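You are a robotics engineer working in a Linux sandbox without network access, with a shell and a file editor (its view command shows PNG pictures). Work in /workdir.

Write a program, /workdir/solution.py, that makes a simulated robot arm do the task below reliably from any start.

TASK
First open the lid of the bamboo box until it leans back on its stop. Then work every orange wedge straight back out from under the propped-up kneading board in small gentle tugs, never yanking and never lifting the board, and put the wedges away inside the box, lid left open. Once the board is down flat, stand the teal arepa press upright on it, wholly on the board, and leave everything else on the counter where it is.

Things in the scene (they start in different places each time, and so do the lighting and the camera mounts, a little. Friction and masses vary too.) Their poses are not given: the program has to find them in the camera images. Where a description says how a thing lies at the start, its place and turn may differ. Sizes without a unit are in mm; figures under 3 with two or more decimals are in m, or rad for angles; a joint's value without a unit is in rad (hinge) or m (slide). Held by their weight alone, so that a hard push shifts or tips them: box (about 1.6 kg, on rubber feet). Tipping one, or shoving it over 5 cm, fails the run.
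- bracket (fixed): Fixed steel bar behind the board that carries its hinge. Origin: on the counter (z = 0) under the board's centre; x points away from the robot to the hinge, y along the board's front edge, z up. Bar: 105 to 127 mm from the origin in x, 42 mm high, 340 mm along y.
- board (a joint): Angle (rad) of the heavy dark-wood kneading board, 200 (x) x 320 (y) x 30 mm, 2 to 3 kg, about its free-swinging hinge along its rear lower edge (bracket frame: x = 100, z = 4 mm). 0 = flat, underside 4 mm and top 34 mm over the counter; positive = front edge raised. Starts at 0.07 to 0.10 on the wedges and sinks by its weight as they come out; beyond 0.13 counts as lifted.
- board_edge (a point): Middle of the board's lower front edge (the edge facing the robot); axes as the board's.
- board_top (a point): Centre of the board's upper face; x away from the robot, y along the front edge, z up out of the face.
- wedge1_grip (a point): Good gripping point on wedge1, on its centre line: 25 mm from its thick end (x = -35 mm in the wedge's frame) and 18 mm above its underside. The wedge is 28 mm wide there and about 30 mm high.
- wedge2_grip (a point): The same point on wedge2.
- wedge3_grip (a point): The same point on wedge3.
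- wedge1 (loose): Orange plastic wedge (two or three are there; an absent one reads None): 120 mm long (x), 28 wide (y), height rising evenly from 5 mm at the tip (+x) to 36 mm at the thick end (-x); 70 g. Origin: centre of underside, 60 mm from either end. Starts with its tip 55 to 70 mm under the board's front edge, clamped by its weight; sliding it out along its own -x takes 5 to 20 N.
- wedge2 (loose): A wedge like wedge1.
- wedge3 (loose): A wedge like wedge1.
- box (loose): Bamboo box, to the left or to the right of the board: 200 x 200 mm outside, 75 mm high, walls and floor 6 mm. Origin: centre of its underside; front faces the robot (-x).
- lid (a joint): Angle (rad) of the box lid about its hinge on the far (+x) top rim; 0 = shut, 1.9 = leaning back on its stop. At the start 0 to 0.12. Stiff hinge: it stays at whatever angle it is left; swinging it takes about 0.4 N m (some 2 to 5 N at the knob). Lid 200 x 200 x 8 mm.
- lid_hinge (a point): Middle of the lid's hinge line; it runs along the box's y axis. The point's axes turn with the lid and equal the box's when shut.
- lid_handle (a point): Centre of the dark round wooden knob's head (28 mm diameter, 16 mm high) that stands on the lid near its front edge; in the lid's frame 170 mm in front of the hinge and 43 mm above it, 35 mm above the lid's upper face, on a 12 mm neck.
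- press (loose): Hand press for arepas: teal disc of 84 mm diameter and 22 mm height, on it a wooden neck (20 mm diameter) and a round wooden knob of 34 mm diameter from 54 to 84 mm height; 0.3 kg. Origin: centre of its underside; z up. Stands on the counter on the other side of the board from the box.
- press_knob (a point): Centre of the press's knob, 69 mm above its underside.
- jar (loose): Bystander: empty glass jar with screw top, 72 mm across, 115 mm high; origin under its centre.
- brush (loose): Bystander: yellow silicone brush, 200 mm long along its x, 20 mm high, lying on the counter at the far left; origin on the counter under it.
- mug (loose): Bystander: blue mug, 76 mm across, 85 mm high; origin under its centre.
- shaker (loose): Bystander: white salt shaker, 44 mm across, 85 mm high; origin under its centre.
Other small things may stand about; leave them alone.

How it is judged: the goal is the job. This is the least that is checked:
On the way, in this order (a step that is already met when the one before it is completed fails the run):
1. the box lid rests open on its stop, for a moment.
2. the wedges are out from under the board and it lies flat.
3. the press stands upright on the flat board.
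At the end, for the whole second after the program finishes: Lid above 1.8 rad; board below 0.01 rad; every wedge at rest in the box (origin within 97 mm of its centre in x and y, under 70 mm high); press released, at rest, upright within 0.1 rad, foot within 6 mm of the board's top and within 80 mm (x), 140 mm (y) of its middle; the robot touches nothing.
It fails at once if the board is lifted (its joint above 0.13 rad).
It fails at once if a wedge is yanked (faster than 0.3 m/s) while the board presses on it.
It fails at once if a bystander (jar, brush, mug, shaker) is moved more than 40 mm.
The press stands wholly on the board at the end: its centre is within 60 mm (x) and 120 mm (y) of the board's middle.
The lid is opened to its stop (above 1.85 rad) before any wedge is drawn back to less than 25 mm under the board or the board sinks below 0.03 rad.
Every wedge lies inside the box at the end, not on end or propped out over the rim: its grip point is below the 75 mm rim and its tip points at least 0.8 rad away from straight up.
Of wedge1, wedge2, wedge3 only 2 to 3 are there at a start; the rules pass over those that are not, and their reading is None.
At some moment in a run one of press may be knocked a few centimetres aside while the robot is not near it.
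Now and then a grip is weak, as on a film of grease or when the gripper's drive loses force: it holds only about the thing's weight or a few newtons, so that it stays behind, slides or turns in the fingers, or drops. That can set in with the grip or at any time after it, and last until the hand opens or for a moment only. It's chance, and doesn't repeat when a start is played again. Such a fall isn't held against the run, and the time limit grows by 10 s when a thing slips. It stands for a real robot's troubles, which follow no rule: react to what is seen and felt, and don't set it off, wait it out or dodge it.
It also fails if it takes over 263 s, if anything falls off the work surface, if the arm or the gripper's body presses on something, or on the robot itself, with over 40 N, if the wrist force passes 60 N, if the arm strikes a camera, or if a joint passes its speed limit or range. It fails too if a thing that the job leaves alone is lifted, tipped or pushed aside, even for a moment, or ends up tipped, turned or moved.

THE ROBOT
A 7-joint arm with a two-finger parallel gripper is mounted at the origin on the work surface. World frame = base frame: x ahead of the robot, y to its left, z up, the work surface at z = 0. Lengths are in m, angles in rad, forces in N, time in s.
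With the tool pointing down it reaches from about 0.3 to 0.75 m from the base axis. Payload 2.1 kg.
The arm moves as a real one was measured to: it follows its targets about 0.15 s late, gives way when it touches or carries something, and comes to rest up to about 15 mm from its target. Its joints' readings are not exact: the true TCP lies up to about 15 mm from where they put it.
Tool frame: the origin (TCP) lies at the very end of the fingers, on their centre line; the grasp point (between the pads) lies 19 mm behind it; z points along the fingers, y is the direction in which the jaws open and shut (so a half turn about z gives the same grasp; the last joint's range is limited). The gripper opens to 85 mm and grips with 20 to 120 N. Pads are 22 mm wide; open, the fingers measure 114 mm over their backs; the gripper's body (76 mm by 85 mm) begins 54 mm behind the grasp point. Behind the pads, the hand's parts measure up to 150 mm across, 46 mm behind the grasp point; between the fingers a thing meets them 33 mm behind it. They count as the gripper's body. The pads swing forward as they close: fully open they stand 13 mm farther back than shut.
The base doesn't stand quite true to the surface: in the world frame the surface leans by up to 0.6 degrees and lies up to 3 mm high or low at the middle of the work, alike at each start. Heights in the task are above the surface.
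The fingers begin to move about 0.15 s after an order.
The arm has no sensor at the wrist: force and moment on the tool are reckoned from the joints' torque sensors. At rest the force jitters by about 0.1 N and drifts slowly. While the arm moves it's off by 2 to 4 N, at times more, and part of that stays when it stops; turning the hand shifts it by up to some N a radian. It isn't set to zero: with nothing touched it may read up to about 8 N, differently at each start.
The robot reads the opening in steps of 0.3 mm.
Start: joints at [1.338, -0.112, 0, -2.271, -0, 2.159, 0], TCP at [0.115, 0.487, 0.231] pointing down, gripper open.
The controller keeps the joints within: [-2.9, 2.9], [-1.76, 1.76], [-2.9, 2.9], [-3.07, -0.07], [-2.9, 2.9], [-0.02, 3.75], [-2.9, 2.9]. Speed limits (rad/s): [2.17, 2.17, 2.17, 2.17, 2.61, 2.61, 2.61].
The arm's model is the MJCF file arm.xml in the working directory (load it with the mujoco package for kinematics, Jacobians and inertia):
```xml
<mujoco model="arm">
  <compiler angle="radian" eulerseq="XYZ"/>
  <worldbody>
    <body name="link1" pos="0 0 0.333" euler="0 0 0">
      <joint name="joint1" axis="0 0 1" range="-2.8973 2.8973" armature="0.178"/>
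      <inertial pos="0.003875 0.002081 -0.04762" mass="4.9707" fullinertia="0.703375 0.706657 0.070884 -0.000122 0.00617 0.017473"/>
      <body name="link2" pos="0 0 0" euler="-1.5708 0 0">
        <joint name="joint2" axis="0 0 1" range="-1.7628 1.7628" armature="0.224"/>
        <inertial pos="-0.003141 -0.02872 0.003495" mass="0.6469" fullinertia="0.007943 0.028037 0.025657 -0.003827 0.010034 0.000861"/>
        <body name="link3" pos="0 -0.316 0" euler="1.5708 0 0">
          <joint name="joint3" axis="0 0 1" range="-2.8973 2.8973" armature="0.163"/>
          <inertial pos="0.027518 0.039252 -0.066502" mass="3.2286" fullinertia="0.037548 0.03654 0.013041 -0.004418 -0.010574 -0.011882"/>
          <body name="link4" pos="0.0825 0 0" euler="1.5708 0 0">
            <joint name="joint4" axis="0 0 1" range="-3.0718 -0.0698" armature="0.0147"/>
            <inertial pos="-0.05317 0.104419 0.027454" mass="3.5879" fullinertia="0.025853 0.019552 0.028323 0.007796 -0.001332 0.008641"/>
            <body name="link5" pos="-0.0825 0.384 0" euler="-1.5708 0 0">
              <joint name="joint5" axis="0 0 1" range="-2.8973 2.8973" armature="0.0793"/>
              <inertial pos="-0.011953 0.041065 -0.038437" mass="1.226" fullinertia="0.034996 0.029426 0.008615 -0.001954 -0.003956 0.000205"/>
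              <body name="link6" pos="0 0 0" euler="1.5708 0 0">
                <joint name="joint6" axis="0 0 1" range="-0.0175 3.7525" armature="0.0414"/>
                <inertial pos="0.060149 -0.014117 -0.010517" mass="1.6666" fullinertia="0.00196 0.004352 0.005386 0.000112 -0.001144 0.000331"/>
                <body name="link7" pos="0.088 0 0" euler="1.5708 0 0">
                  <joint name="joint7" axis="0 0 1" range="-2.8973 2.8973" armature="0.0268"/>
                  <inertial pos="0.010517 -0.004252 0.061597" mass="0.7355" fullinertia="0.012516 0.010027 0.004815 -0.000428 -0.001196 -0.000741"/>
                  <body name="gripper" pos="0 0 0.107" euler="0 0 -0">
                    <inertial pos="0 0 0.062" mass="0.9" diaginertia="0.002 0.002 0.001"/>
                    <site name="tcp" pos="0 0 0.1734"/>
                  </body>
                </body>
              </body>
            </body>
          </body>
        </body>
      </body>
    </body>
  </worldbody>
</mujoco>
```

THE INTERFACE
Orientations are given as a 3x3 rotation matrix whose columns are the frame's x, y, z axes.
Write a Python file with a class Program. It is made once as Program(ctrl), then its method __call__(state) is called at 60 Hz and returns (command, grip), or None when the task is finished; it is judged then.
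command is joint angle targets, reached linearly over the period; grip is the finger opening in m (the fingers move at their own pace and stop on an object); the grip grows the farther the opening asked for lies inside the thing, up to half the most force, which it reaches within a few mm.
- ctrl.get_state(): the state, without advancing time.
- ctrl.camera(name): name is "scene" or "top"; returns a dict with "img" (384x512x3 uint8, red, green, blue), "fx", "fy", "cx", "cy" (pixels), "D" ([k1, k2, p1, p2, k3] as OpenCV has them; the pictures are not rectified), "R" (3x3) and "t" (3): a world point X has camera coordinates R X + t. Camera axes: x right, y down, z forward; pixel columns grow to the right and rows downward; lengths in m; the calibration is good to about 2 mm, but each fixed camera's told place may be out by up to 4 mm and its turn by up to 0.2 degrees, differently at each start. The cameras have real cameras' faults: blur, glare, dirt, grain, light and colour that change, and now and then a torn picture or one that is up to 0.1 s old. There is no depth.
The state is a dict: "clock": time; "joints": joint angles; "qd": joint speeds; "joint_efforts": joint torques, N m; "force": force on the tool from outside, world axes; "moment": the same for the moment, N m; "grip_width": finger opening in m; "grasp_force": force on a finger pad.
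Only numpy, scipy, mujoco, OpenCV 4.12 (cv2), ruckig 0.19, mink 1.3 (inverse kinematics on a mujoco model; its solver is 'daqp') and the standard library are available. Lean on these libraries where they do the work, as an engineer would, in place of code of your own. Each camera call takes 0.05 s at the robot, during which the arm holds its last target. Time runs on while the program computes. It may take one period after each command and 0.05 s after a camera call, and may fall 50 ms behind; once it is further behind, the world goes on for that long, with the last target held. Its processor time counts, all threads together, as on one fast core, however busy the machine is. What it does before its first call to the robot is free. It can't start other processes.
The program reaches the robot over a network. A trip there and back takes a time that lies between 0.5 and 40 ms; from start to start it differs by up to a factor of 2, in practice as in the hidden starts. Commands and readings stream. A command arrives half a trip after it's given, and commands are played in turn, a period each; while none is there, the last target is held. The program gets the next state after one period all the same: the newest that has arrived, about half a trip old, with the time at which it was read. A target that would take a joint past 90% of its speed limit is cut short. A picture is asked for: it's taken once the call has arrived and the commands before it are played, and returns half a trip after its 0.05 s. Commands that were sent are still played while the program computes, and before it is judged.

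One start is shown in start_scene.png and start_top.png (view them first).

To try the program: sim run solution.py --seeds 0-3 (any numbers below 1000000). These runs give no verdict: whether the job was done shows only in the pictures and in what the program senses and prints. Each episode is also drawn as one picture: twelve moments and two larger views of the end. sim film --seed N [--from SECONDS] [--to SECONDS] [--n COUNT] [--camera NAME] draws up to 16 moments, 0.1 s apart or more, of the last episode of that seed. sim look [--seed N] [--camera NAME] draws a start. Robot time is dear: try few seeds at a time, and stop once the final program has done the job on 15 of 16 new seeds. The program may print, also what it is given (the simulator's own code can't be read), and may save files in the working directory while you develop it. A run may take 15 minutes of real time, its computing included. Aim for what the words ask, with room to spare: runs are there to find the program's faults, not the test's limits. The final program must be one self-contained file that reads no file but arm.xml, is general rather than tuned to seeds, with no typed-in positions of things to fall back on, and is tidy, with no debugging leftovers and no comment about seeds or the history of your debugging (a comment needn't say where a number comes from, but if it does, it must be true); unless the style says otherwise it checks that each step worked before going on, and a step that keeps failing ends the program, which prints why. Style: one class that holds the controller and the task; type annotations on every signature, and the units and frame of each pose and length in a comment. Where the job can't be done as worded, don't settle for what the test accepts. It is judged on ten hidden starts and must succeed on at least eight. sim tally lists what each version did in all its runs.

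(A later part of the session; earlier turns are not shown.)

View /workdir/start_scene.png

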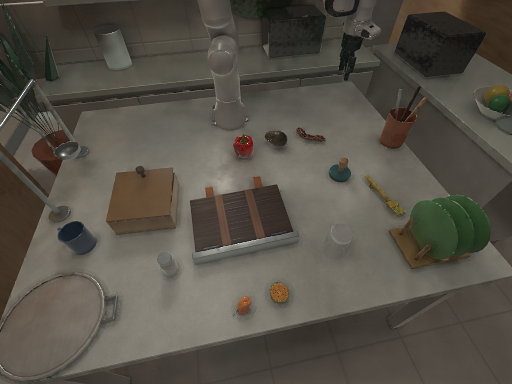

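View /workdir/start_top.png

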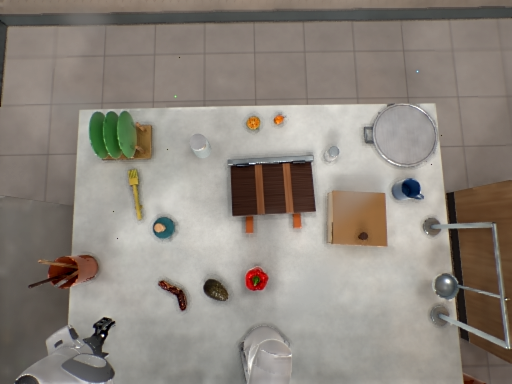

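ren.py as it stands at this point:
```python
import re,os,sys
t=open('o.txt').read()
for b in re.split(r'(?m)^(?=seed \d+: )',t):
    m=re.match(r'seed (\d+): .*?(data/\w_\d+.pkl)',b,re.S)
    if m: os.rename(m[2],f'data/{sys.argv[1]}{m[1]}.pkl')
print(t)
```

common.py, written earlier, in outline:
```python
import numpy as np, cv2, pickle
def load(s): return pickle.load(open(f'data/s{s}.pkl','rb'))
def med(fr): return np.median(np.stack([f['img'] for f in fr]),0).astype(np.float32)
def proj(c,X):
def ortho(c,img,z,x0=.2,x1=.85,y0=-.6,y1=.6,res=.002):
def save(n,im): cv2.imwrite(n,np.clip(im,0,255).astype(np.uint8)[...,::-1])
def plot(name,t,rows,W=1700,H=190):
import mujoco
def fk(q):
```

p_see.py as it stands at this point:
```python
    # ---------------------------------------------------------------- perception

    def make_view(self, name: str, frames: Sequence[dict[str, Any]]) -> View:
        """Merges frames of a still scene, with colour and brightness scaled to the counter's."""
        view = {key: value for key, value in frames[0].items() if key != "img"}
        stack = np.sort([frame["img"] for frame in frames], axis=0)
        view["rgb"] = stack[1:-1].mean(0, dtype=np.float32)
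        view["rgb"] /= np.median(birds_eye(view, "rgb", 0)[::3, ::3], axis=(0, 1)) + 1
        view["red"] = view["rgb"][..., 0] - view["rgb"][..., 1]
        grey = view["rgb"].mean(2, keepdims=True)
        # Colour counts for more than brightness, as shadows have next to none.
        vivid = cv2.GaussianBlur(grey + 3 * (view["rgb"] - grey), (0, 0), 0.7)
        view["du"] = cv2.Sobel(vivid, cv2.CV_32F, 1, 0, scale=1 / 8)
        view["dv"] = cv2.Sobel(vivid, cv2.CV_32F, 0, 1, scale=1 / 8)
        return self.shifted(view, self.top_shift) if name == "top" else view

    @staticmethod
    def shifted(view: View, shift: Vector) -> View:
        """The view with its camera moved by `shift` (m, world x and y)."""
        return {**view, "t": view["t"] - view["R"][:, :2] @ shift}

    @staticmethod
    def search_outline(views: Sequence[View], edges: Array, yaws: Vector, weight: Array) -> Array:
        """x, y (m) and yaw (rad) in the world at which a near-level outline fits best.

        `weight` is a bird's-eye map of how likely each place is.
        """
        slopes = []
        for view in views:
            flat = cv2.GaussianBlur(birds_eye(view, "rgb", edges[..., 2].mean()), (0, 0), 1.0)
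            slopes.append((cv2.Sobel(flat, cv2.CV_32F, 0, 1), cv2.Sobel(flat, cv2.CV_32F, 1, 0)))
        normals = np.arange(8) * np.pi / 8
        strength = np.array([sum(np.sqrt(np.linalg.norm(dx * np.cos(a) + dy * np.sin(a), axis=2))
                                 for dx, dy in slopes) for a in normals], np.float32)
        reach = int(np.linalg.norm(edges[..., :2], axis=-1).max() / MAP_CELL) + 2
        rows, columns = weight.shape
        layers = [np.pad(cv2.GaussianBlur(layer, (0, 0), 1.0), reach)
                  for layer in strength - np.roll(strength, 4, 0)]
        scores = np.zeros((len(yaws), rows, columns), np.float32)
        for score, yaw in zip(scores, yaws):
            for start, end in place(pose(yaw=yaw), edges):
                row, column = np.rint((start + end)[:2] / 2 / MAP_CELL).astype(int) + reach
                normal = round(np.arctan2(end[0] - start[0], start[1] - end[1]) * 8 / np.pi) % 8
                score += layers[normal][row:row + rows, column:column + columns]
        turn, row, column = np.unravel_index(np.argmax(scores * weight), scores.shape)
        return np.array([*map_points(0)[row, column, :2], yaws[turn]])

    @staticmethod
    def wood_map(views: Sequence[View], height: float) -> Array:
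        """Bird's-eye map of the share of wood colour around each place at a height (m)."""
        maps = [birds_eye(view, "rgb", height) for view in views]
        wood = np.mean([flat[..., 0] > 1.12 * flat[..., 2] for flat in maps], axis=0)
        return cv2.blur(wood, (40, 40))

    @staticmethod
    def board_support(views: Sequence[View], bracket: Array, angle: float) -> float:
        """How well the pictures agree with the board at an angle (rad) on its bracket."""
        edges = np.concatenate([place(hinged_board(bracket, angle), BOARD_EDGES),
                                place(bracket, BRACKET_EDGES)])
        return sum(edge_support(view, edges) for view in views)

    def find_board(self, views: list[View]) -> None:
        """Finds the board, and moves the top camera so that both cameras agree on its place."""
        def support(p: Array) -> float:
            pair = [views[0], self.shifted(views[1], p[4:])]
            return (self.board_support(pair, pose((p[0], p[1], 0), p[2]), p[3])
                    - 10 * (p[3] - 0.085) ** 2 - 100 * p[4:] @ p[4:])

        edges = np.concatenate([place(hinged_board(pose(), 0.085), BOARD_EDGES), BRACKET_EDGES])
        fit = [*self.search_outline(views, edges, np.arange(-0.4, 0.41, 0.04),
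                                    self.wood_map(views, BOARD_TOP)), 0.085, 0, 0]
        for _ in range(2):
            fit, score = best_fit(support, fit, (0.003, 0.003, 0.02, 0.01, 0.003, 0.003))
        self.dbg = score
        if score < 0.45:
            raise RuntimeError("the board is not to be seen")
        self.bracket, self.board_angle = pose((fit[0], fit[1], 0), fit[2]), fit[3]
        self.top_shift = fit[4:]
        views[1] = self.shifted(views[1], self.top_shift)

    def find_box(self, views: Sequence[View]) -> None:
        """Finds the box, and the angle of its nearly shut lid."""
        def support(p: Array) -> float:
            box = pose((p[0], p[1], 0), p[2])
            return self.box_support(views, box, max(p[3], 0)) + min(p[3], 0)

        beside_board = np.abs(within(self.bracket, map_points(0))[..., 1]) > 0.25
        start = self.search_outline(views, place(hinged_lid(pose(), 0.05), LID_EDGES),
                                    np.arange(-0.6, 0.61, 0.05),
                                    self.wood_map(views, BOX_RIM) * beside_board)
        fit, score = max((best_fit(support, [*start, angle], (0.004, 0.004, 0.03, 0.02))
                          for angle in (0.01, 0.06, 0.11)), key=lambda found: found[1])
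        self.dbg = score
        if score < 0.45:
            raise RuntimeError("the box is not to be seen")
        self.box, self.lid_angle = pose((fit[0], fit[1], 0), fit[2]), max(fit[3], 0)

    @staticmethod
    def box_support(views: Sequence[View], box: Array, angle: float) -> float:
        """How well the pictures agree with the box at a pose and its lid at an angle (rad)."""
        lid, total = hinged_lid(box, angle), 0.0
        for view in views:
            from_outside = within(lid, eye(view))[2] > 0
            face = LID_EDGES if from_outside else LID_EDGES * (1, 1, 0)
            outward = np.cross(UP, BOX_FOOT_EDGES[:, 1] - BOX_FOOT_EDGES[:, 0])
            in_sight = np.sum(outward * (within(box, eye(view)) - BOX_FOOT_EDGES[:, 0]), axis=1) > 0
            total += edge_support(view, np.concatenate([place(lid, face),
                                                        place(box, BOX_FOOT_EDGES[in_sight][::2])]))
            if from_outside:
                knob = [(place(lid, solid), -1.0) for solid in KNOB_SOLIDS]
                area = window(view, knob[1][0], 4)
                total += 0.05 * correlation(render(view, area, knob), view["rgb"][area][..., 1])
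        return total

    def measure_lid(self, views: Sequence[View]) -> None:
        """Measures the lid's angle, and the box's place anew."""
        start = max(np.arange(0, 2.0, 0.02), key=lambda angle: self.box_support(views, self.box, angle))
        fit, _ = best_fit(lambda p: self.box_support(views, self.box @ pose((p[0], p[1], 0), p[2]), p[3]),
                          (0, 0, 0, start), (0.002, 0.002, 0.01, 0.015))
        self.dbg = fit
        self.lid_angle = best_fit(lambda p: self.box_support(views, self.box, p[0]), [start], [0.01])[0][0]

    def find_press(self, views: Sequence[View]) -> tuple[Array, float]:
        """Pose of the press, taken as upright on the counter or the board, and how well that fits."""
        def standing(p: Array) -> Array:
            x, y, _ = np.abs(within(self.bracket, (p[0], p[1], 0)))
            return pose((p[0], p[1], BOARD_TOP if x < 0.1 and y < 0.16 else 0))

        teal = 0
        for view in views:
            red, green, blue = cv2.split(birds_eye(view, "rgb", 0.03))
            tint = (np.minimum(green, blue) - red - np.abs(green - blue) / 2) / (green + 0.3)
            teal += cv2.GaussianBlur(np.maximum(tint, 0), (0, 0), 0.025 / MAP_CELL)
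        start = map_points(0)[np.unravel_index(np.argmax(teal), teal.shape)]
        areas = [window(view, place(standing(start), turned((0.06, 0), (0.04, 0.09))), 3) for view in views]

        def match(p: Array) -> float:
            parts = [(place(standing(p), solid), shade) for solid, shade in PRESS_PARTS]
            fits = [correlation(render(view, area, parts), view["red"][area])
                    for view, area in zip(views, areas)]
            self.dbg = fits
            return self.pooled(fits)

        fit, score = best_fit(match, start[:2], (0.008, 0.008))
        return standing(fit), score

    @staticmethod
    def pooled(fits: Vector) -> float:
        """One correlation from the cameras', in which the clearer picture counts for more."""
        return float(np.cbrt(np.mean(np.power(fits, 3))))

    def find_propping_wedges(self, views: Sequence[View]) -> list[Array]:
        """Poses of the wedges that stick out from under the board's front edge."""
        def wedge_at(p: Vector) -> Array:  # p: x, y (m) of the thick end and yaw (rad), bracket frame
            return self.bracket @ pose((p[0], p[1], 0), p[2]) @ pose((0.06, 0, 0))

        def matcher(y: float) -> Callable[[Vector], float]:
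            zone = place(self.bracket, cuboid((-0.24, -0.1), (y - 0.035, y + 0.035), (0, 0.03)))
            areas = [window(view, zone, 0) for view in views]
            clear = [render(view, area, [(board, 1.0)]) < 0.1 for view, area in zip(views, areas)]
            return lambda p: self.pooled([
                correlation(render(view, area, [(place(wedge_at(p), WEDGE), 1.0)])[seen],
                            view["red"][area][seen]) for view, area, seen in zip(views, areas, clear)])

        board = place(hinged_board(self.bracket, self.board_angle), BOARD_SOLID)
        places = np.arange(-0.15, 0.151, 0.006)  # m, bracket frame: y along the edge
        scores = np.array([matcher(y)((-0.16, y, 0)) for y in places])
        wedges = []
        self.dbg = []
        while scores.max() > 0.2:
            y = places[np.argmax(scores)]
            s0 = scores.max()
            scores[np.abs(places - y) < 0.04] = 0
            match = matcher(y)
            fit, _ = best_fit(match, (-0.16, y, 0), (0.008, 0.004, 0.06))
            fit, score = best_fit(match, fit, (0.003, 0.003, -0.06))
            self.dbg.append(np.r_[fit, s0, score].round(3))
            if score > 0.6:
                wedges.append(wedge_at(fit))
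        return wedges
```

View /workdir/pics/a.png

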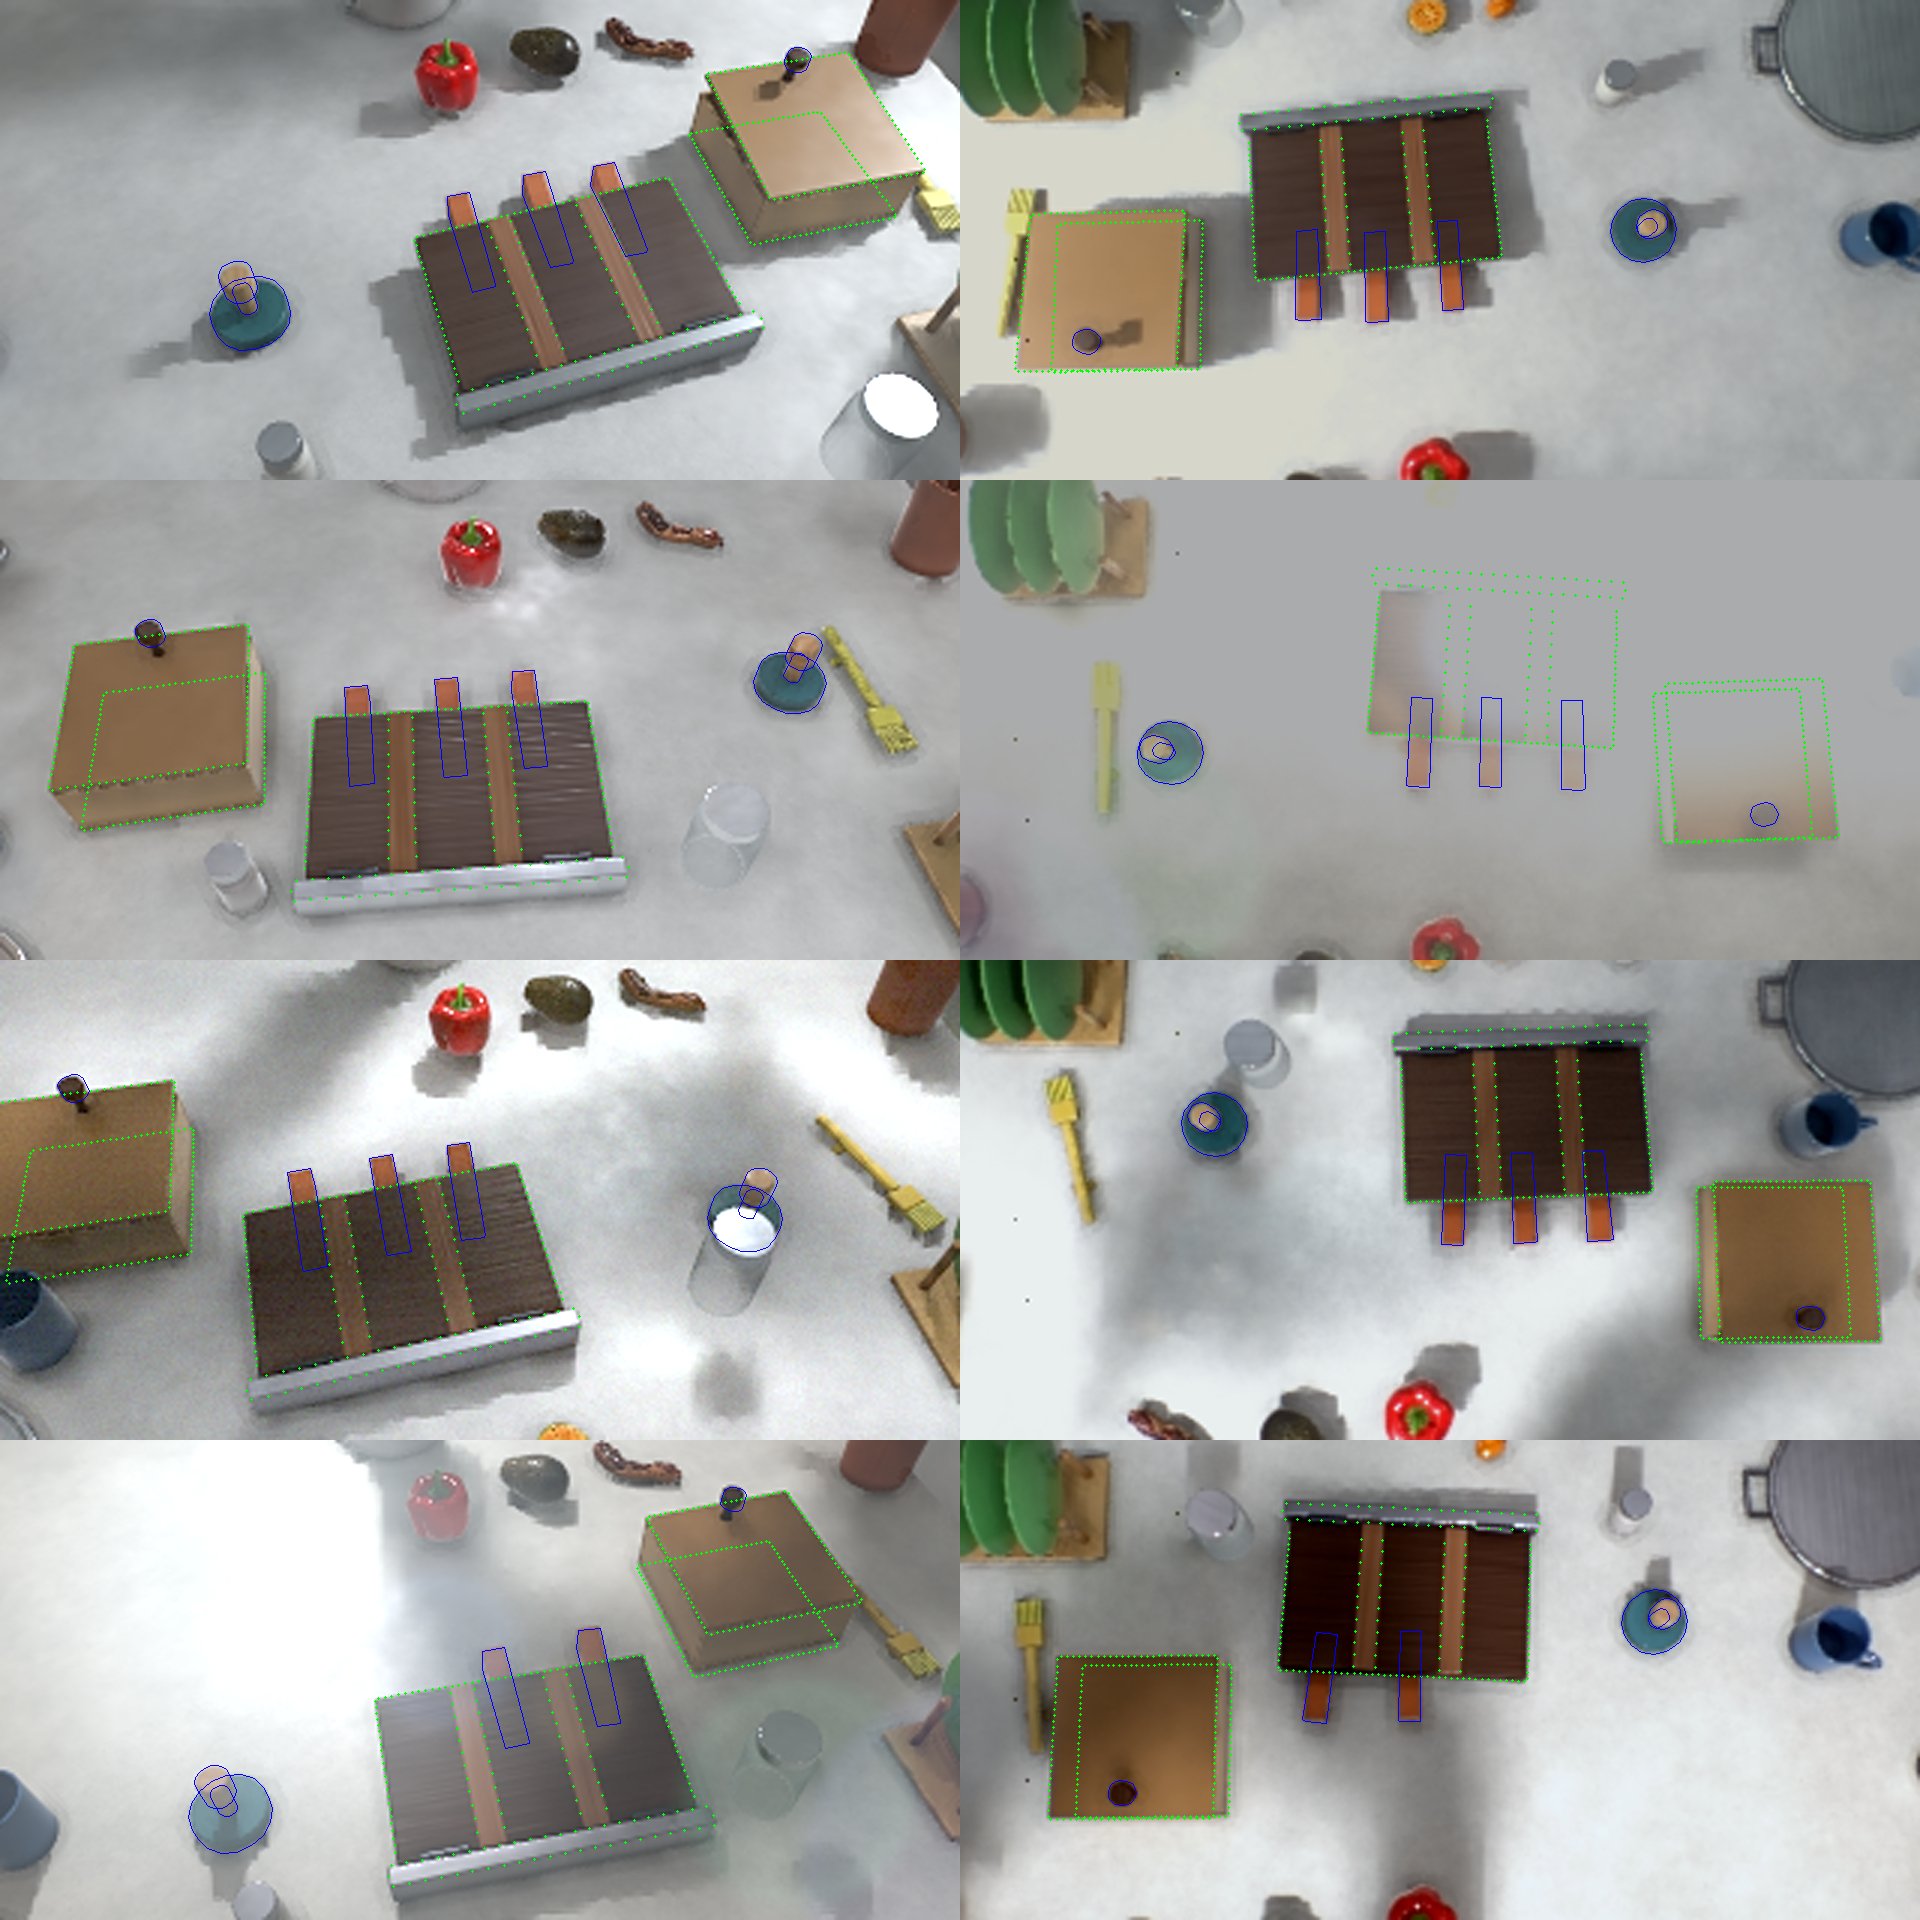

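```bash
cd /workdir; cat > p_ctl.py <<'E'
class Program:
    """The arm's controller, the perception and the task."""

    def __init__(self, ctrl: Any) -> None:
        cv2.setNumThreads(1)
        self.ctrl = ctrl
        model = mujoco.MjModel.from_xml_path("arm.xml")
        self.ordered, self.sensed = mink.Configuration(model), mink.Configuration(model)
        self.reach_task = mink.FrameTask("tcp", "site", 1.0, 0.3, lm_damping=1e-2)
        self.elbow_task = mink.PostureTask(model, [0, 0, 0.05, 0, 0, 0, 0], gain=0.05)
        self.elbow_task.set_target(np.zeros(7))
        self.limits = [mink.ConfigurationLimit(model, min_distance_from_limits=0.06),
                       mink.VelocityLimit(model, {f"joint{n}": 1.6 for n in range(1, 8)})]

        self.state = ctrl.get_state()
        self.ordered.update(self.state["joints"])
        self.goal = self.ordered.get_transform_frame_to_world("tcp", "site").as_matrix()  # tool, world
        self.tool = self.goal.copy()  # the tool's measured pose, world
        self.recent_goals = deque([self.goal], maxlen=LAG_PERIODS)
        self.opening = 0.085  # m, asked of the fingers
        self.trim = np.zeros(6)  # m and rad, world: added to the goal against friction and load
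        self.give = 0.0  # m/N by which the hand yields to a force
        self.force = np.array(self.state["force"])  # N, world, smoothed
        self.idle_force = self.force.copy()  # N, world: the reading with nothing touched
        self.height_error = 0.0  # m: true TCP height less that by the joints
        self.level_errors: list[tuple[Array, Array]] = []  # m, world: (where, the same in x and y)

        self.top_shift = np.zeros(2)  # m, world x and y: correction of the top camera's place
        self.bracket, self.box = np.eye(4), np.eye(4)  # poses, world; set from the first pictures
        self.board_angle = self.lid_angle = 0.0  # rad
        self.first_views: list[View] = []
        self.steps = self.task()

    # ---------------------------------------------------------------- controller

    def __call__(self, state: dict[str, Any]) -> tuple[Array, float] | None:
        self.state = state
        self.sensed.update(state["joints"])
        self.tool = self.sensed.get_transform_frame_to_world("tcp", "site").as_matrix()
        self.tool[:3, 3] += self.reading_error(self.tool[:3, 3])
        self.force += 0.2 * (state["force"] - self.force)
        try:
            next(self.steps)
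        except StopIteration:
            return None
        except RuntimeError as reason:
            print(f"Giving up: {reason}.")
            return None
        return self.joint_targets(), self.opening

    def joint_targets(self) -> Array:
        """Joint angles (rad) that bring the true tool to the goal, with integral action."""
        due = self.recent_goals[0]
        self.recent_goals.append(self.goal)
        miss = np.r_[due[:3, 3] - self.tool[:3, 3] + self.give * self.load(),
                     Rotation.from_matrix(due[:3, :3] @ self.tool[:3, :3].T).as_rotvec()]
        most = np.repeat([0.025, 0.1], 3)
        self.trim = np.clip(self.trim + 3 * PERIOD * np.clip(miss, -most / 4, most / 4), -most, most)
        position = self.goal[:3, 3] - self.reading_error(self.goal[:3, 3]) + self.trim[:3]
        rotation = mink.SO3.exp(self.trim[3:]) @ mink.SO3.from_matrix(self.goal[:3, :3])
        self.reach_task.set_target(mink.SE3.from_rotation_and_translation(rotation, position))
        speeds = mink.solve_ik(self.ordered, [self.reach_task, self.elbow_task], PERIOD, "daqp",
                               damping=1e-4, limits=self.limits)
        self.ordered.integrate_inplace(speeds, PERIOD)
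        return self.ordered.q

    def reading_error(self, point: Array) -> Array:
        """True TCP less the TCP by the joints (m, world), from the measurements nearest a point."""
        if not self.level_errors:
            return self.height_error * UP
        places, errors = zip(*self.level_errors)
        weights = (np.sum((places - point)[:, :2] ** 2, axis=1) + 0.05 ** 2) ** -2
        return np.r_[np.average(errors, axis=0, weights=weights), self.height_error]

    def load(self) -> Array:
        """Force on the tool (N, world) since it was last set to zero."""
        return self.force - self.idle_force

    def wait(self, duration: float) -> Steps:
        for _ in range(round(duration / PERIOD)):
            yield

    def settle(self) -> Steps:
        """Lets the free hand come to rest on its goal, and sets the force to zero."""
        readings = []
        for _ in self.wait(1.2):
            yield
            readings.append(self.state["force"])
            if len(readings) >= 24 and np.linalg.norm((self.goal - self.tool)[:3, 3]) < 0.0015:
                break
        self.idle_force = np.mean(readings[-18:], axis=0)

    def follow(self, path: Callable[[float], Array], length: float, speed: float, limit: float) -> Steps:
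        """Leads the goal from path(0) to path(1); returns False if a load over `limit` (N) stops it."""
        request, profile = ruckig.InputParameter(1), ruckig.Trajectory(1)
        length = max(length, 1e-4)
        request.target_position, request.max_velocity = [length], [speed]
        request.max_acceleration, request.max_jerk = [0.6], [4.0]
        ruckig.Ruckig(1).calculate(request, profile)
        for time in np.arange(PERIOD, profile.duration + PERIOD, PERIOD):
            self.goal = path(profile.at_time(min(time, profile.duration))[0][0] / length)
            yield
            if np.linalg.norm(self.load()) > limit:
                self.goal = pose((self.tool - self.goal)[:3, 3]) @ self.goal
                self.recent_goals = deque([self.goal], maxlen=LAG_PERIODS)
                return False
        return True

    def feel(self, target: Array, speed: float, limit: float) -> Steps:
        """Moves straight to a tool pose; returns False if a load over `limit` (N) stops it."""
        start = self.goal
        shift = (target - start)[:3, 3]
        turn = Rotation.from_matrix(target[:3, :3] @ start[:3, :3].T).as_rotvec()

        def path(share: float) -> Array:
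            between = pose(share * shift) @ start
            between[:3, :3] = Rotation.from_rotvec(share * turn).as_matrix() @ start[:3, :3]
            return between

        length = max(np.linalg.norm(shift), 0.25 * np.linalg.norm(turn))
        return (yield from self.follow(path, length, speed, limit))

    def move(self, target: Array, speed: float = 0.3) -> Steps:
        """Moves straight to a tool pose through what should be free space."""
        if not (yield from self.feel(target, speed, 30)):
            raise RuntimeError("the hand has run into something")

    def raised(self, height: float) -> Array:
        """The goal, moved straight up or down to a height (m) over the counter."""
        return pose((height - self.goal[2, 3]) * UP) @ self.goal

    def set_fingers(self, opening: float) -> Steps:
        """Asks for an opening (m) and waits until the fingers have stopped."""
        self.opening = opening
        yield from self.wait(0.3)
        for _ in range(12):
            before = self.state["grip_width"]
            yield from self.wait(0.1)
            if abs(self.state["grip_width"] - before) < 0.0004:
                break

    def look(self, names: Sequence[str] = ("scene", "top")) -> Steps:
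        """Returns a view from each named camera; the hand should be at rest."""
        frames = {name: [] for name in names}
        for _ in range(5):
            for name in names:
                frames[name].append(self.ctrl.camera(name))
            yield
        return [self.make_view(name, frames[name]) for name in names]

    def survey(self) -> Steps:
        """Takes the arm out of the cameras' way and returns their views."""
        yield from self.move(hand(LOOKOUT, 0))
        yield from self.wait(0.25)
        return (yield from self.look())

    def calibrate_height(self, spot: Array) -> Steps:
        """Touches the counter at a free spot (m, world) to learn the TCP's true height."""
        yaw = heading(self.bracket)
        self.opening = 0.0
        yield from self.move(hand(spot + TRAVEL_HEIGHT * UP, yaw))
        yield from self.move(self.raised(0.035), 0.2)
        yield from self.settle()
        if (yield from self.feel(self.raised(-0.03), 0.015, 5)):
            raise RuntimeError("the counter is not to be felt")
        self.height_error -= self.tool[2, 3]
        self.goal = self.raised(0)
        yield from self.move(self.raised(0.05))

    def calibrate_level(self, opening: float) -> Steps:
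        """Opens the shut fingers to `opening` (m) before the scene camera to learn their x and y."""
        for _ in range(2):
            yield from self.set_fingers(0.0)
            yield from self.settle()
            shut, = yield from self.look(["scene"])
            shut_solids = [place(self.tool, solid) for solid in finger_solids(0)]
            yield from self.set_fingers(opening)
            view, = yield from self.look(["scene"])
            open_solids = [place(self.tool, solid) for solid in finger_solids(self.state["grip_width"])]
            shift, score = self.find_fingers(shut, view, shut_solids, open_solids)
            print("DBG cal", self.tool[:3, 3], self.reading_error(self.tool[:3, 3]), shift, score)
            if score > 0.5:
                here = self.tool[:3, 3]
                before = self.reading_error(here)
                self.level_errors.append((here, before[:2] + shift))
                self.goal = pose(self.reading_error(here) - before) @ self.goal
                return
        print("The fingers are not to be seen here; going by the nearest measurement of the hand.")

E
python - <<'E'
s=open('p_see.py').read()
a=s.index("        start = map_points(0)[np.unravel_index(np.argmax(teal)"); b=s.index("    @staticmethod\n    def pooled")
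s=s[:a]+'''        found = []
        for _ in range(3):
            row, column = np.unravel_index(np.argmax(teal), teal.shape)
            cv2.circle(teal, (column, row), round(0.08 / MAP_CELL), 0, -1)
            found.append(fit_near(map_points(0)[row, column]))
        fit, score = max(found, key=lambda candidate: candidate[1])
        return standing(fit), score

    @staticmethod
    def find_fingers(before: View, after: View, solids_before: Sequence[Array],
                     solids_after: Sequence[Array]) -> tuple[Array, float]:
        """How far (m, world x and y) moving fingers lie from where they are thought, and the fit."""
        area = window(after, np.concatenate([*solids_before, *solids_after]), 8)
        first, second = (view["rgb"][area].max(2) for view in (before, after))
        darkening = (first - second) / (first + second + 0.2)

        def match(shift: Vector) -> float:
            was, now = (render(after, area, [(solid + (*shift, 0), 1.0) for solid in solids])
                        for solids in (solids_before, solids_after))
            return correlation(now - was, darkening)

        start = max(product(np.arange(-0.024, 0.025, 0.008), repeat=2), key=match)
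        return best_fit(match, start, (0.004, 0.004))

'''+s[b:]
s=s.replace('''        teal = 0
''','''        def fit_near(start: Array) -> tuple[Array, float]:
            def match(p: Array) -> float:
                parts = [(place(standing(p), solid), shade) for solid, shade in PRESS_PARTS]
                return self.pooled([correlation(render(view, area, parts), view["red"][area])
                                    for view, area in zip(views, areas)])

            around = place(standing(start), turned((0.06, 0), (0.04, 0.09)))
            areas = [window(view, around, 3) for view in views]
            return best_fit(match, start[:2], (0.008, 0.008))

        teal = 0
''')
s=s.replace('''        while scores.max() > 0.2:''','''        while scores.max() > 0.4:''').replace("if score > 0.6:","if score > 0.85 and -0.222 < fit[0] < -0.13 and abs(fit[2]) < 0.4:").replace("(-0.24, -0.1)","(-0.245, -0.1)")
open('p_see.py','w').write(s)
E
cat > p_task.py <<'E'
    # ---------------------------------------------------------------- task

    def task(self) -> Steps:
        views = self.first_views = yield from self.look()
        self.find_board(views)
        self.find_box(views)
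        wedges = self.find_propping_wedges(views)
        if len(wedges) < 2:
            raise RuntimeError("fewer than two wedges are to be seen")
        between = np.mean(sorted(within(self.bracket, wedge[:3, 3])[1] for wedge in wedges)[-2:])
        yield from self.calibrate_height(place(self.bracket, (-0.195, between, 0)))
        yield from self.calibrate_level(0.06)
        yield from self.move(self.raised(TRAVEL_HEIGHT))
        yield from self.open_lid()
        yield from self.clear_wedges(len(wedges))
        yield from self.stand_press()
        print("Done: lid open, wedges in the box, press on the flat board.")

    def open_lid(self) -> Steps:
        yield from self.draw_lid()
        self.measure_lid((yield from self.survey()))
        print("DBG lid", self.lid_angle, self.dbg)
        yield from self.push_lid(0.02)
        self.measure_lid((yield from self.survey()))
        print("DBG lid", self.lid_angle, self.dbg)
        yield from self.push_lid(0.07)
        self.measure_lid((yield from self.survey()))
        print("DBG lid", self.lid_angle, self.dbg)

    def draw_lid(self) -> Steps:
        """Draws the lid up by its knob, held lightly so that it can turn between the pads."""
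        def at_knob(angle: float) -> Array:
            knob = place(hinged_lid(self.box, angle), LID_KNOB)
            return hand(knob, heading(self.box), 0.15) @ pose(PAD_DEPTH * UP)

        start, swing = self.lid_angle, LID_HANDOVER - self.lid_angle
        above = at_knob(start) @ pose(-0.06 * UP)
        self.opening = 0.0
        yield from self.move(above)
        yield from self.calibrate_level(0.06)
        yield from self.move(above)
        yield from self.settle()
        if (yield from self.feel(at_knob(start), 0.06, 8)):
            yield from self.settle()
            self.give = 0.001
            yield from self.set_fingers(0.034)
            while self.state["grasp_force"] < 6 and self.opening > 0.015:
                self.opening -= 0.004 * PERIOD
                yield
            yield from self.wait(0.3)
            print("DBG knob", self.opening, self.state["grip_width"], self.state["grasp_force"], self.load())
            yield from self.follow(lambda share: at_knob(start + share * swing), 0.175 * swing, 0.06, 14)
            yield from self.wait(0.3)
            yield from self.set_fingers(0.06)
            self.give = 0.0
        lid_top = place(hinged_lid(self.box, LID_HANDOVER), LID_SOLID)[:, 2].max()
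        yield from self.move(self.raised(lid_top + 0.04), 0.15)

    def push_lid(self, excess: float) -> Steps:
        """Pushes the raised lid from inside to its stop, aiming `excess` (rad) beyond it."""
        def behind_lid(angle: float) -> Array:
            contact = place(hinged_lid(self.box, angle), (-0.172, 0, 0))
            return hand(contact, heading(self.box), 0.4) @ pose((-0.011, 0, 0))

        start = self.lid_angle - 0.17
        swing = LID_STOP + excess - start
        self.opening = 0.02
        yield from self.move(pose(-0.04 * self.box[:3, 0]) @ behind_lid(start))
        yield from self.move(behind_lid(start))
        yield from self.settle()
        self.give = 0.001
        yield from self.follow(lambda share: behind_lid(start + share * swing), 0.172 * swing, 0.04, 7)
        yield from self.wait(0.5)
        print("DBG push", self.load(), (self.tool - self.goal)[:3, 3])
        self.give = 0.0
        yield from self.move(pose(-0.08 * self.box[:3, 0]) @ self.goal)

    def clear_wedges(self, count: int) -> Steps:
        for n in range(count):
            views = yield from self.survey()
            wedges = self.find_propping_wedges(views)
            print("DBG wedges", self.dbg)
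            wedge = wedges[0]
            grip = -0.038
            if (yield from self.grasp(hand(place(wedge, (grip, 0, 0.006)), heading(wedge)), 0.06)):
                yield from self.tug_out(wedge)
                yield from self.look()
                yield from self.settle()
                print("DBG lift", (yield from self.feel(self.raised(0.045), 0.04, 5)))
                yield from self.stow(n, grip)

    def grasp(self, target: Array, opening: float) -> Steps:
        """Comes down to a tool pose and shuts the fingers; returns whether they hold something."""
        self.opening = opening
        yield from self.move(pose(0.065 * UP) @ target)
        yield from self.settle()
        if not (yield from self.feel(target, 0.06, 8)):
            return False
        yield from self.settle()
        self.give = 0.001
        yield from self.set_fingers(0.0)
        print("DBG grasp", self.state["grip_width"], self.state["grasp_force"], self.load(), (self.tool - self.goal)[:3, 3])
        self.goal = pose((self.tool - self.goal)[:3, 3]) @ self.goal
        self.give = 0.0
        return self.state["grip_width"] > 0.01

    def tug_out(self, wedge: Array) -> Steps:
        """Works the held wedge back along its own axis in short tugs until its tip is clear."""
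        tip = within(self.bracket, place(wedge, WEDGE))[:, 0].max()
        distance, start = tip + 0.112, self.goal
        self.give = 0.0003
        for way in np.linspace(0, distance, int(distance / 0.011) + 2)[1:]:
            if not (yield from self.feel(pose(-way * wedge[:3, 0]) @ start, 0.035, 32)):
                break
            yield from self.wait(0.2)
        self.give = 0.0
        yield from self.wait(0.2)

    def stow(self, slot: int, grip: float) -> Steps:
        x, y, roll = ((0.014, 0.044, 0.3), (0.014, -0.044, -0.3), (-0.014, 0, 0))[slot]
        target = hand(place(self.box, (x + grip, y, BOX_FLOOR + 0.008 + 0.02 * abs(roll))), heading(self.box), roll=roll)
        yield from self.move(self.raised(TRAVEL_HEIGHT))
        yield from self.move(pose((TRAVEL_HEIGHT - target[2, 3]) * UP) @ target)
        yield from self.move(self.raised(0.11))
        yield from self.settle()
        print("DBG stow", (yield from self.feel(target, 0.06, 6)), self.tool[2, 3], self.state["grip_width"])
        yield from self.wait(0.2)
        yield from self.set_fingers(0.042)
        yield from self.move(self.goal @ pose(-0.04 * UP), 0.1)
        yield from self.move(self.raised(0.16))

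    def stand_press(self) -> Steps:
        views = yield from self.survey()
        press, score = self.find_press(views)
        print("DBG press", press[:3, 3], score)
        target = hand(place(press, PRESS_KNOB), 0) @ pose(PAD_DEPTH * UP)
        self.opening = 0.0
        yield from self.move(pose(0.09 * UP) @ target)
        yield from self.calibrate_level(0.06)
        yield from self.grasp(target, 0.06)
        yield from self.move(pose((BOARD_TOP + 0.015) * UP) @ self.goal, 0.1)
        x, y, z = within(self.bracket, self.goal[:3, 3])
        yield from self.move(hand(place(self.bracket, (min(x, -0.12), y, z)), 0), 0.2)
        yield from self.move(hand(place(self.bracket, (0, 0, z)), 0), 0.2)
        yield from self.settle()
        print("DBG down", (yield from self.feel(pose(-0.035 * UP) @ self.goal, 0.02, 6)), self.tool[2, 3])
        yield from self.set_fingers(0.07)
        yield from self.move(self.raised(0.17))
        views = yield from self.survey()
        press, score = self.find_press(views)
        print("DBG press", within(self.bracket, press[:3, 3]), score)
E
cat > p_dev.py <<'E'


import pickle, time as _time
np.set_printoptions(suppress=True, precision=4, linewidth=200)
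_Base = Program
class Program(_Base):
    def __init__(s, ctrl):
        s.log = []; s.looks = []; super().__init__(ctrl)
    def look(s, names=("scene", "top")):
        v = yield from super().look(names)
        s.looks.append(dict(t=s.state['clock'], tool=s.tool.copy(), w=s.state['grip_width'], box=s.box, bracket=s.bracket, shift=s.top_shift, board_angle=s.board_angle,lid_angle=s.lid_angle,
                            views=[{k: (x.astype(np.float16) if k == 'rgb' else x) for k, x in a.items() if k in ('rgb','fx','fy','cx','cy','D','R','t')} for a in v]))
        return v
    def __call__(s, st):
        try: r = super().__call__(st)
        except Exception:
            import traceback; print(traceback.format_exc()); r = None
        s.log.append(dict(st, goal=s.goal[:3, 3].copy(), tool=s.tool[:3, 3].copy(), due=s.recent_goals[0][:3,3].copy(), load=s.load(), trim=s.trim.copy(), w=s.opening))
        if r is None:
            f = 'data/r_%d.pkl' % int(_time.time() * 1e6); pickle.dump((s.log, s.looks), open(f, 'wb')); print(f)
        return r
E
cat > go.sh <<'E'
cat p_head.py p_ctl.py p_see.py p_task.py p_dev.py $2 > dev.py
sim run dev.py --seeds $1 > o.txt; python ren.py ${3:-r}
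E
cat > pl.py <<'E'
from common import *
import sys
L,P=pickle.load(open(f'data/{sys.argv[1]}.pkl','rb')); t0,t1=map(float,sys.argv[2:4]); L=[l for l in L if t0<=l['clock']<=t1]; g=lambda k:np.array([l[k] for l in L])
plot('pics/p.png',g('clock'),[('goal',g('goal')),('err mm',1000*(g('tool')-g('due'))),('trim',g('trim')[:,:3]*1000),('load',g('load')),('q',g('joints')),('w',np.c_[g('w'),g('grip_width')]),('gf',g('grasp_force'))])
E
time sh go.sh 1-2
```

```text
seed 1: ran (154.01 s, 1.82 s of it while the program computed)
  peaks (forces smoothed over 0.04 s; joint_speed as a share of its limit): {'wrist_N': 13.36, 'joint_speed': 0.64}
  printed:
    DBG cal [0.411  0.1319 0.0497] [-0.     -0.     -0.0045] [-0.01   -0.0064] 0.7761067152023315
    DBG cal [0.4174 0.4279 0.1789] [-0.01   -0.0064 -0.0045] [ 0.0043 -0.0021] 0.7971674203872681
    DBG knob 0.026866666666666712 0.027166 15.393178642261773 [ 1.1291 -0.4742  1.7355]
    DBG lid 1.24875 [ 0.003  -0.0009 -0.0173  1.234 ]
    DBG push [-4.0652 -0.784   4.013 ] [-0.001   0.0002  0.0026]
    DBG lid 1.8978125000000001 [ 0.0032 -0.0008 -0.0249  1.8791]
    DBG push [-6.3768 -2.2164  2.5733] [-0.0035 -0.0015  0.    ]
    DBG lid 1.9018750000000002 [ 0.0039 -0.0001 -0.0177  1.8789]
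    DBG wedges [array([-0.157, -0.09 , -0.034,  0.969,  0.985]), array([-0.163,  0.01 , -0.049,  0.951,  0.977]), array([-0.152,  0.099, -0.015,  0.91 ,  0.978])]
    DBG grasp 0.026876999999999998 61.0897958278656 [ 1.2977 -0.4389  0.0111] [0.0005 0.     0.0013]
    DBG lift True
    DBG stow False 0.022331849203764242 0.026876999999999998
    DBG wedges [array([-0.163,  0.01 , -0.048,  0.951,  0.978]), array([-0.151,  0.099, -0.03 ,  0.91 ,  0.978])]
    DBG grasp 0.026876999999999998 60.9814989566803 [ 0.3067 -0.175   0.6937] [ 0.0006 -0.0003  0.0015]
    DBG lift True
    DBG stow True 0.020813051529744775 0.026876999999999998
    DBG wedges [array([-0.152,  0.1  , -0.077,  0.917,  0.982])]
    DBG grasp 0.026876999999999998 61.88064694404602 [-0.5862  1.2671 -2.7077] [-0.0006 -0.0004  0.0004]
    DBG lift True
    DBG stow False 0.015819096053092452 0.026876999999999998
    DBG press [ 0.5328 -0.3004  0.    ] 0.9668503901257596
    DBG cal [ 0.5324 -0.2999  0.1407] [-0.0095 -0.0066 -0.0045] [0.0074 0.0097] 0.7398625016212463
    DBG grasp 0.032657 59.858940839767456 [ 0.5232  0.1773 -0.4044] [ 0.0017 -0.0007  0.0005]
    DBG down False 0.08827557733960442
    DBG press [0.0006 0.0033 0.034 ] 0.8283330727031627
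    Done: lid open, wedges in the box, press on the flat board.
    data/r_1799217046175358.pkl
seed 2: ran (129.85 s, 1.98 s of it while the program computed)
  peaks (forces smoothed over 0.04 s; joint_speed as a share of its limit): {'wrist_N': 13.91, 'joint_speed': 0.58}
  printed:
    DBG cal [ 0.3742 -0.0581  0.0513] [-0.     -0.     -0.0022] [-0.0109  0.0043] 0.6800602674484253
    DBG cal [0.3521 0.3437 0.1756] [-0.0109  0.0043 -0.0022] [ 0.0058 -0.0092] 0.7252005934715271
    DBG knob 0.026800000000000046 0.027166 16.322345996741205 [-0.2592 -1.1561 -0.3044]
    DBG lid 1.204375 [-0.0029  0.0017 -0.0201  1.2196]
    DBG push [-5.5006 -1.1128  3.1206] [-0.0032 -0.0002  0.0005]
    DBG lid 1.8931250000000002 [-0.0023 -0.0001 -0.0077  1.9063]
    DBG push [-4.0943 -1.2253  2.8025] [-0.0035 -0.0009  0.0003]
    DBG lid 1.8931250000000002 [-0.0021 -0.0003 -0.0079  1.9039]
    DBG wedges [array([-0.154, -0.105, -0.041,  0.937,  0.981]), array([-0.155,  0.003, -0.031,  0.935,  0.983])]
    DBG grasp 0.026876999999999998 61.77193880081177 [ 0.3045 -0.2593 -2.1015] [-0.0005 -0.      0.0005]
    DBG lift True
    DBG stow False 0.0214704071341984 0.026876999999999998
    DBG wedges [array([-0.155,  0.003, -0.035,  0.938,  0.984])]
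    DBG grasp 0.026876999999999998 60.498021841049194 [-0.1312  0.7618 -1.534 ] [-0.0002  0.0011  0.0009]
    DBG lift True
    DBG stow True 0.02104018263363347 0.026876999999999998
    DBG press [ 0.5391 -0.2775  0.    ] 0.9627158297943961
    DBG cal [ 0.5386 -0.2771  0.1407] [-0.0107  0.004  -0.0022] [0.0064 0.0051] 0.6664891839027405
    DBG grasp 0.032657 59.789875745773315 [ 1.0572  0.149  -0.2823] [ 0.0013 -0.0002  0.0001]
    DBG down False 0.09182609289713867
    DBG press [-0.0001 -0.0004  0.034 ] 0.8387620987047197
    Done: lid open, wedges in the box, press on the flat board.
    data/r_1799217004700847.pkl
seed 1 drawn, picture: /workdir/pics/film_29_1.png
seed 2 drawn, picture: /workdir/pics/film_29_2.png
2 run


real	4m33.472s
user	0m0.057s
sys	0m0.031s
```

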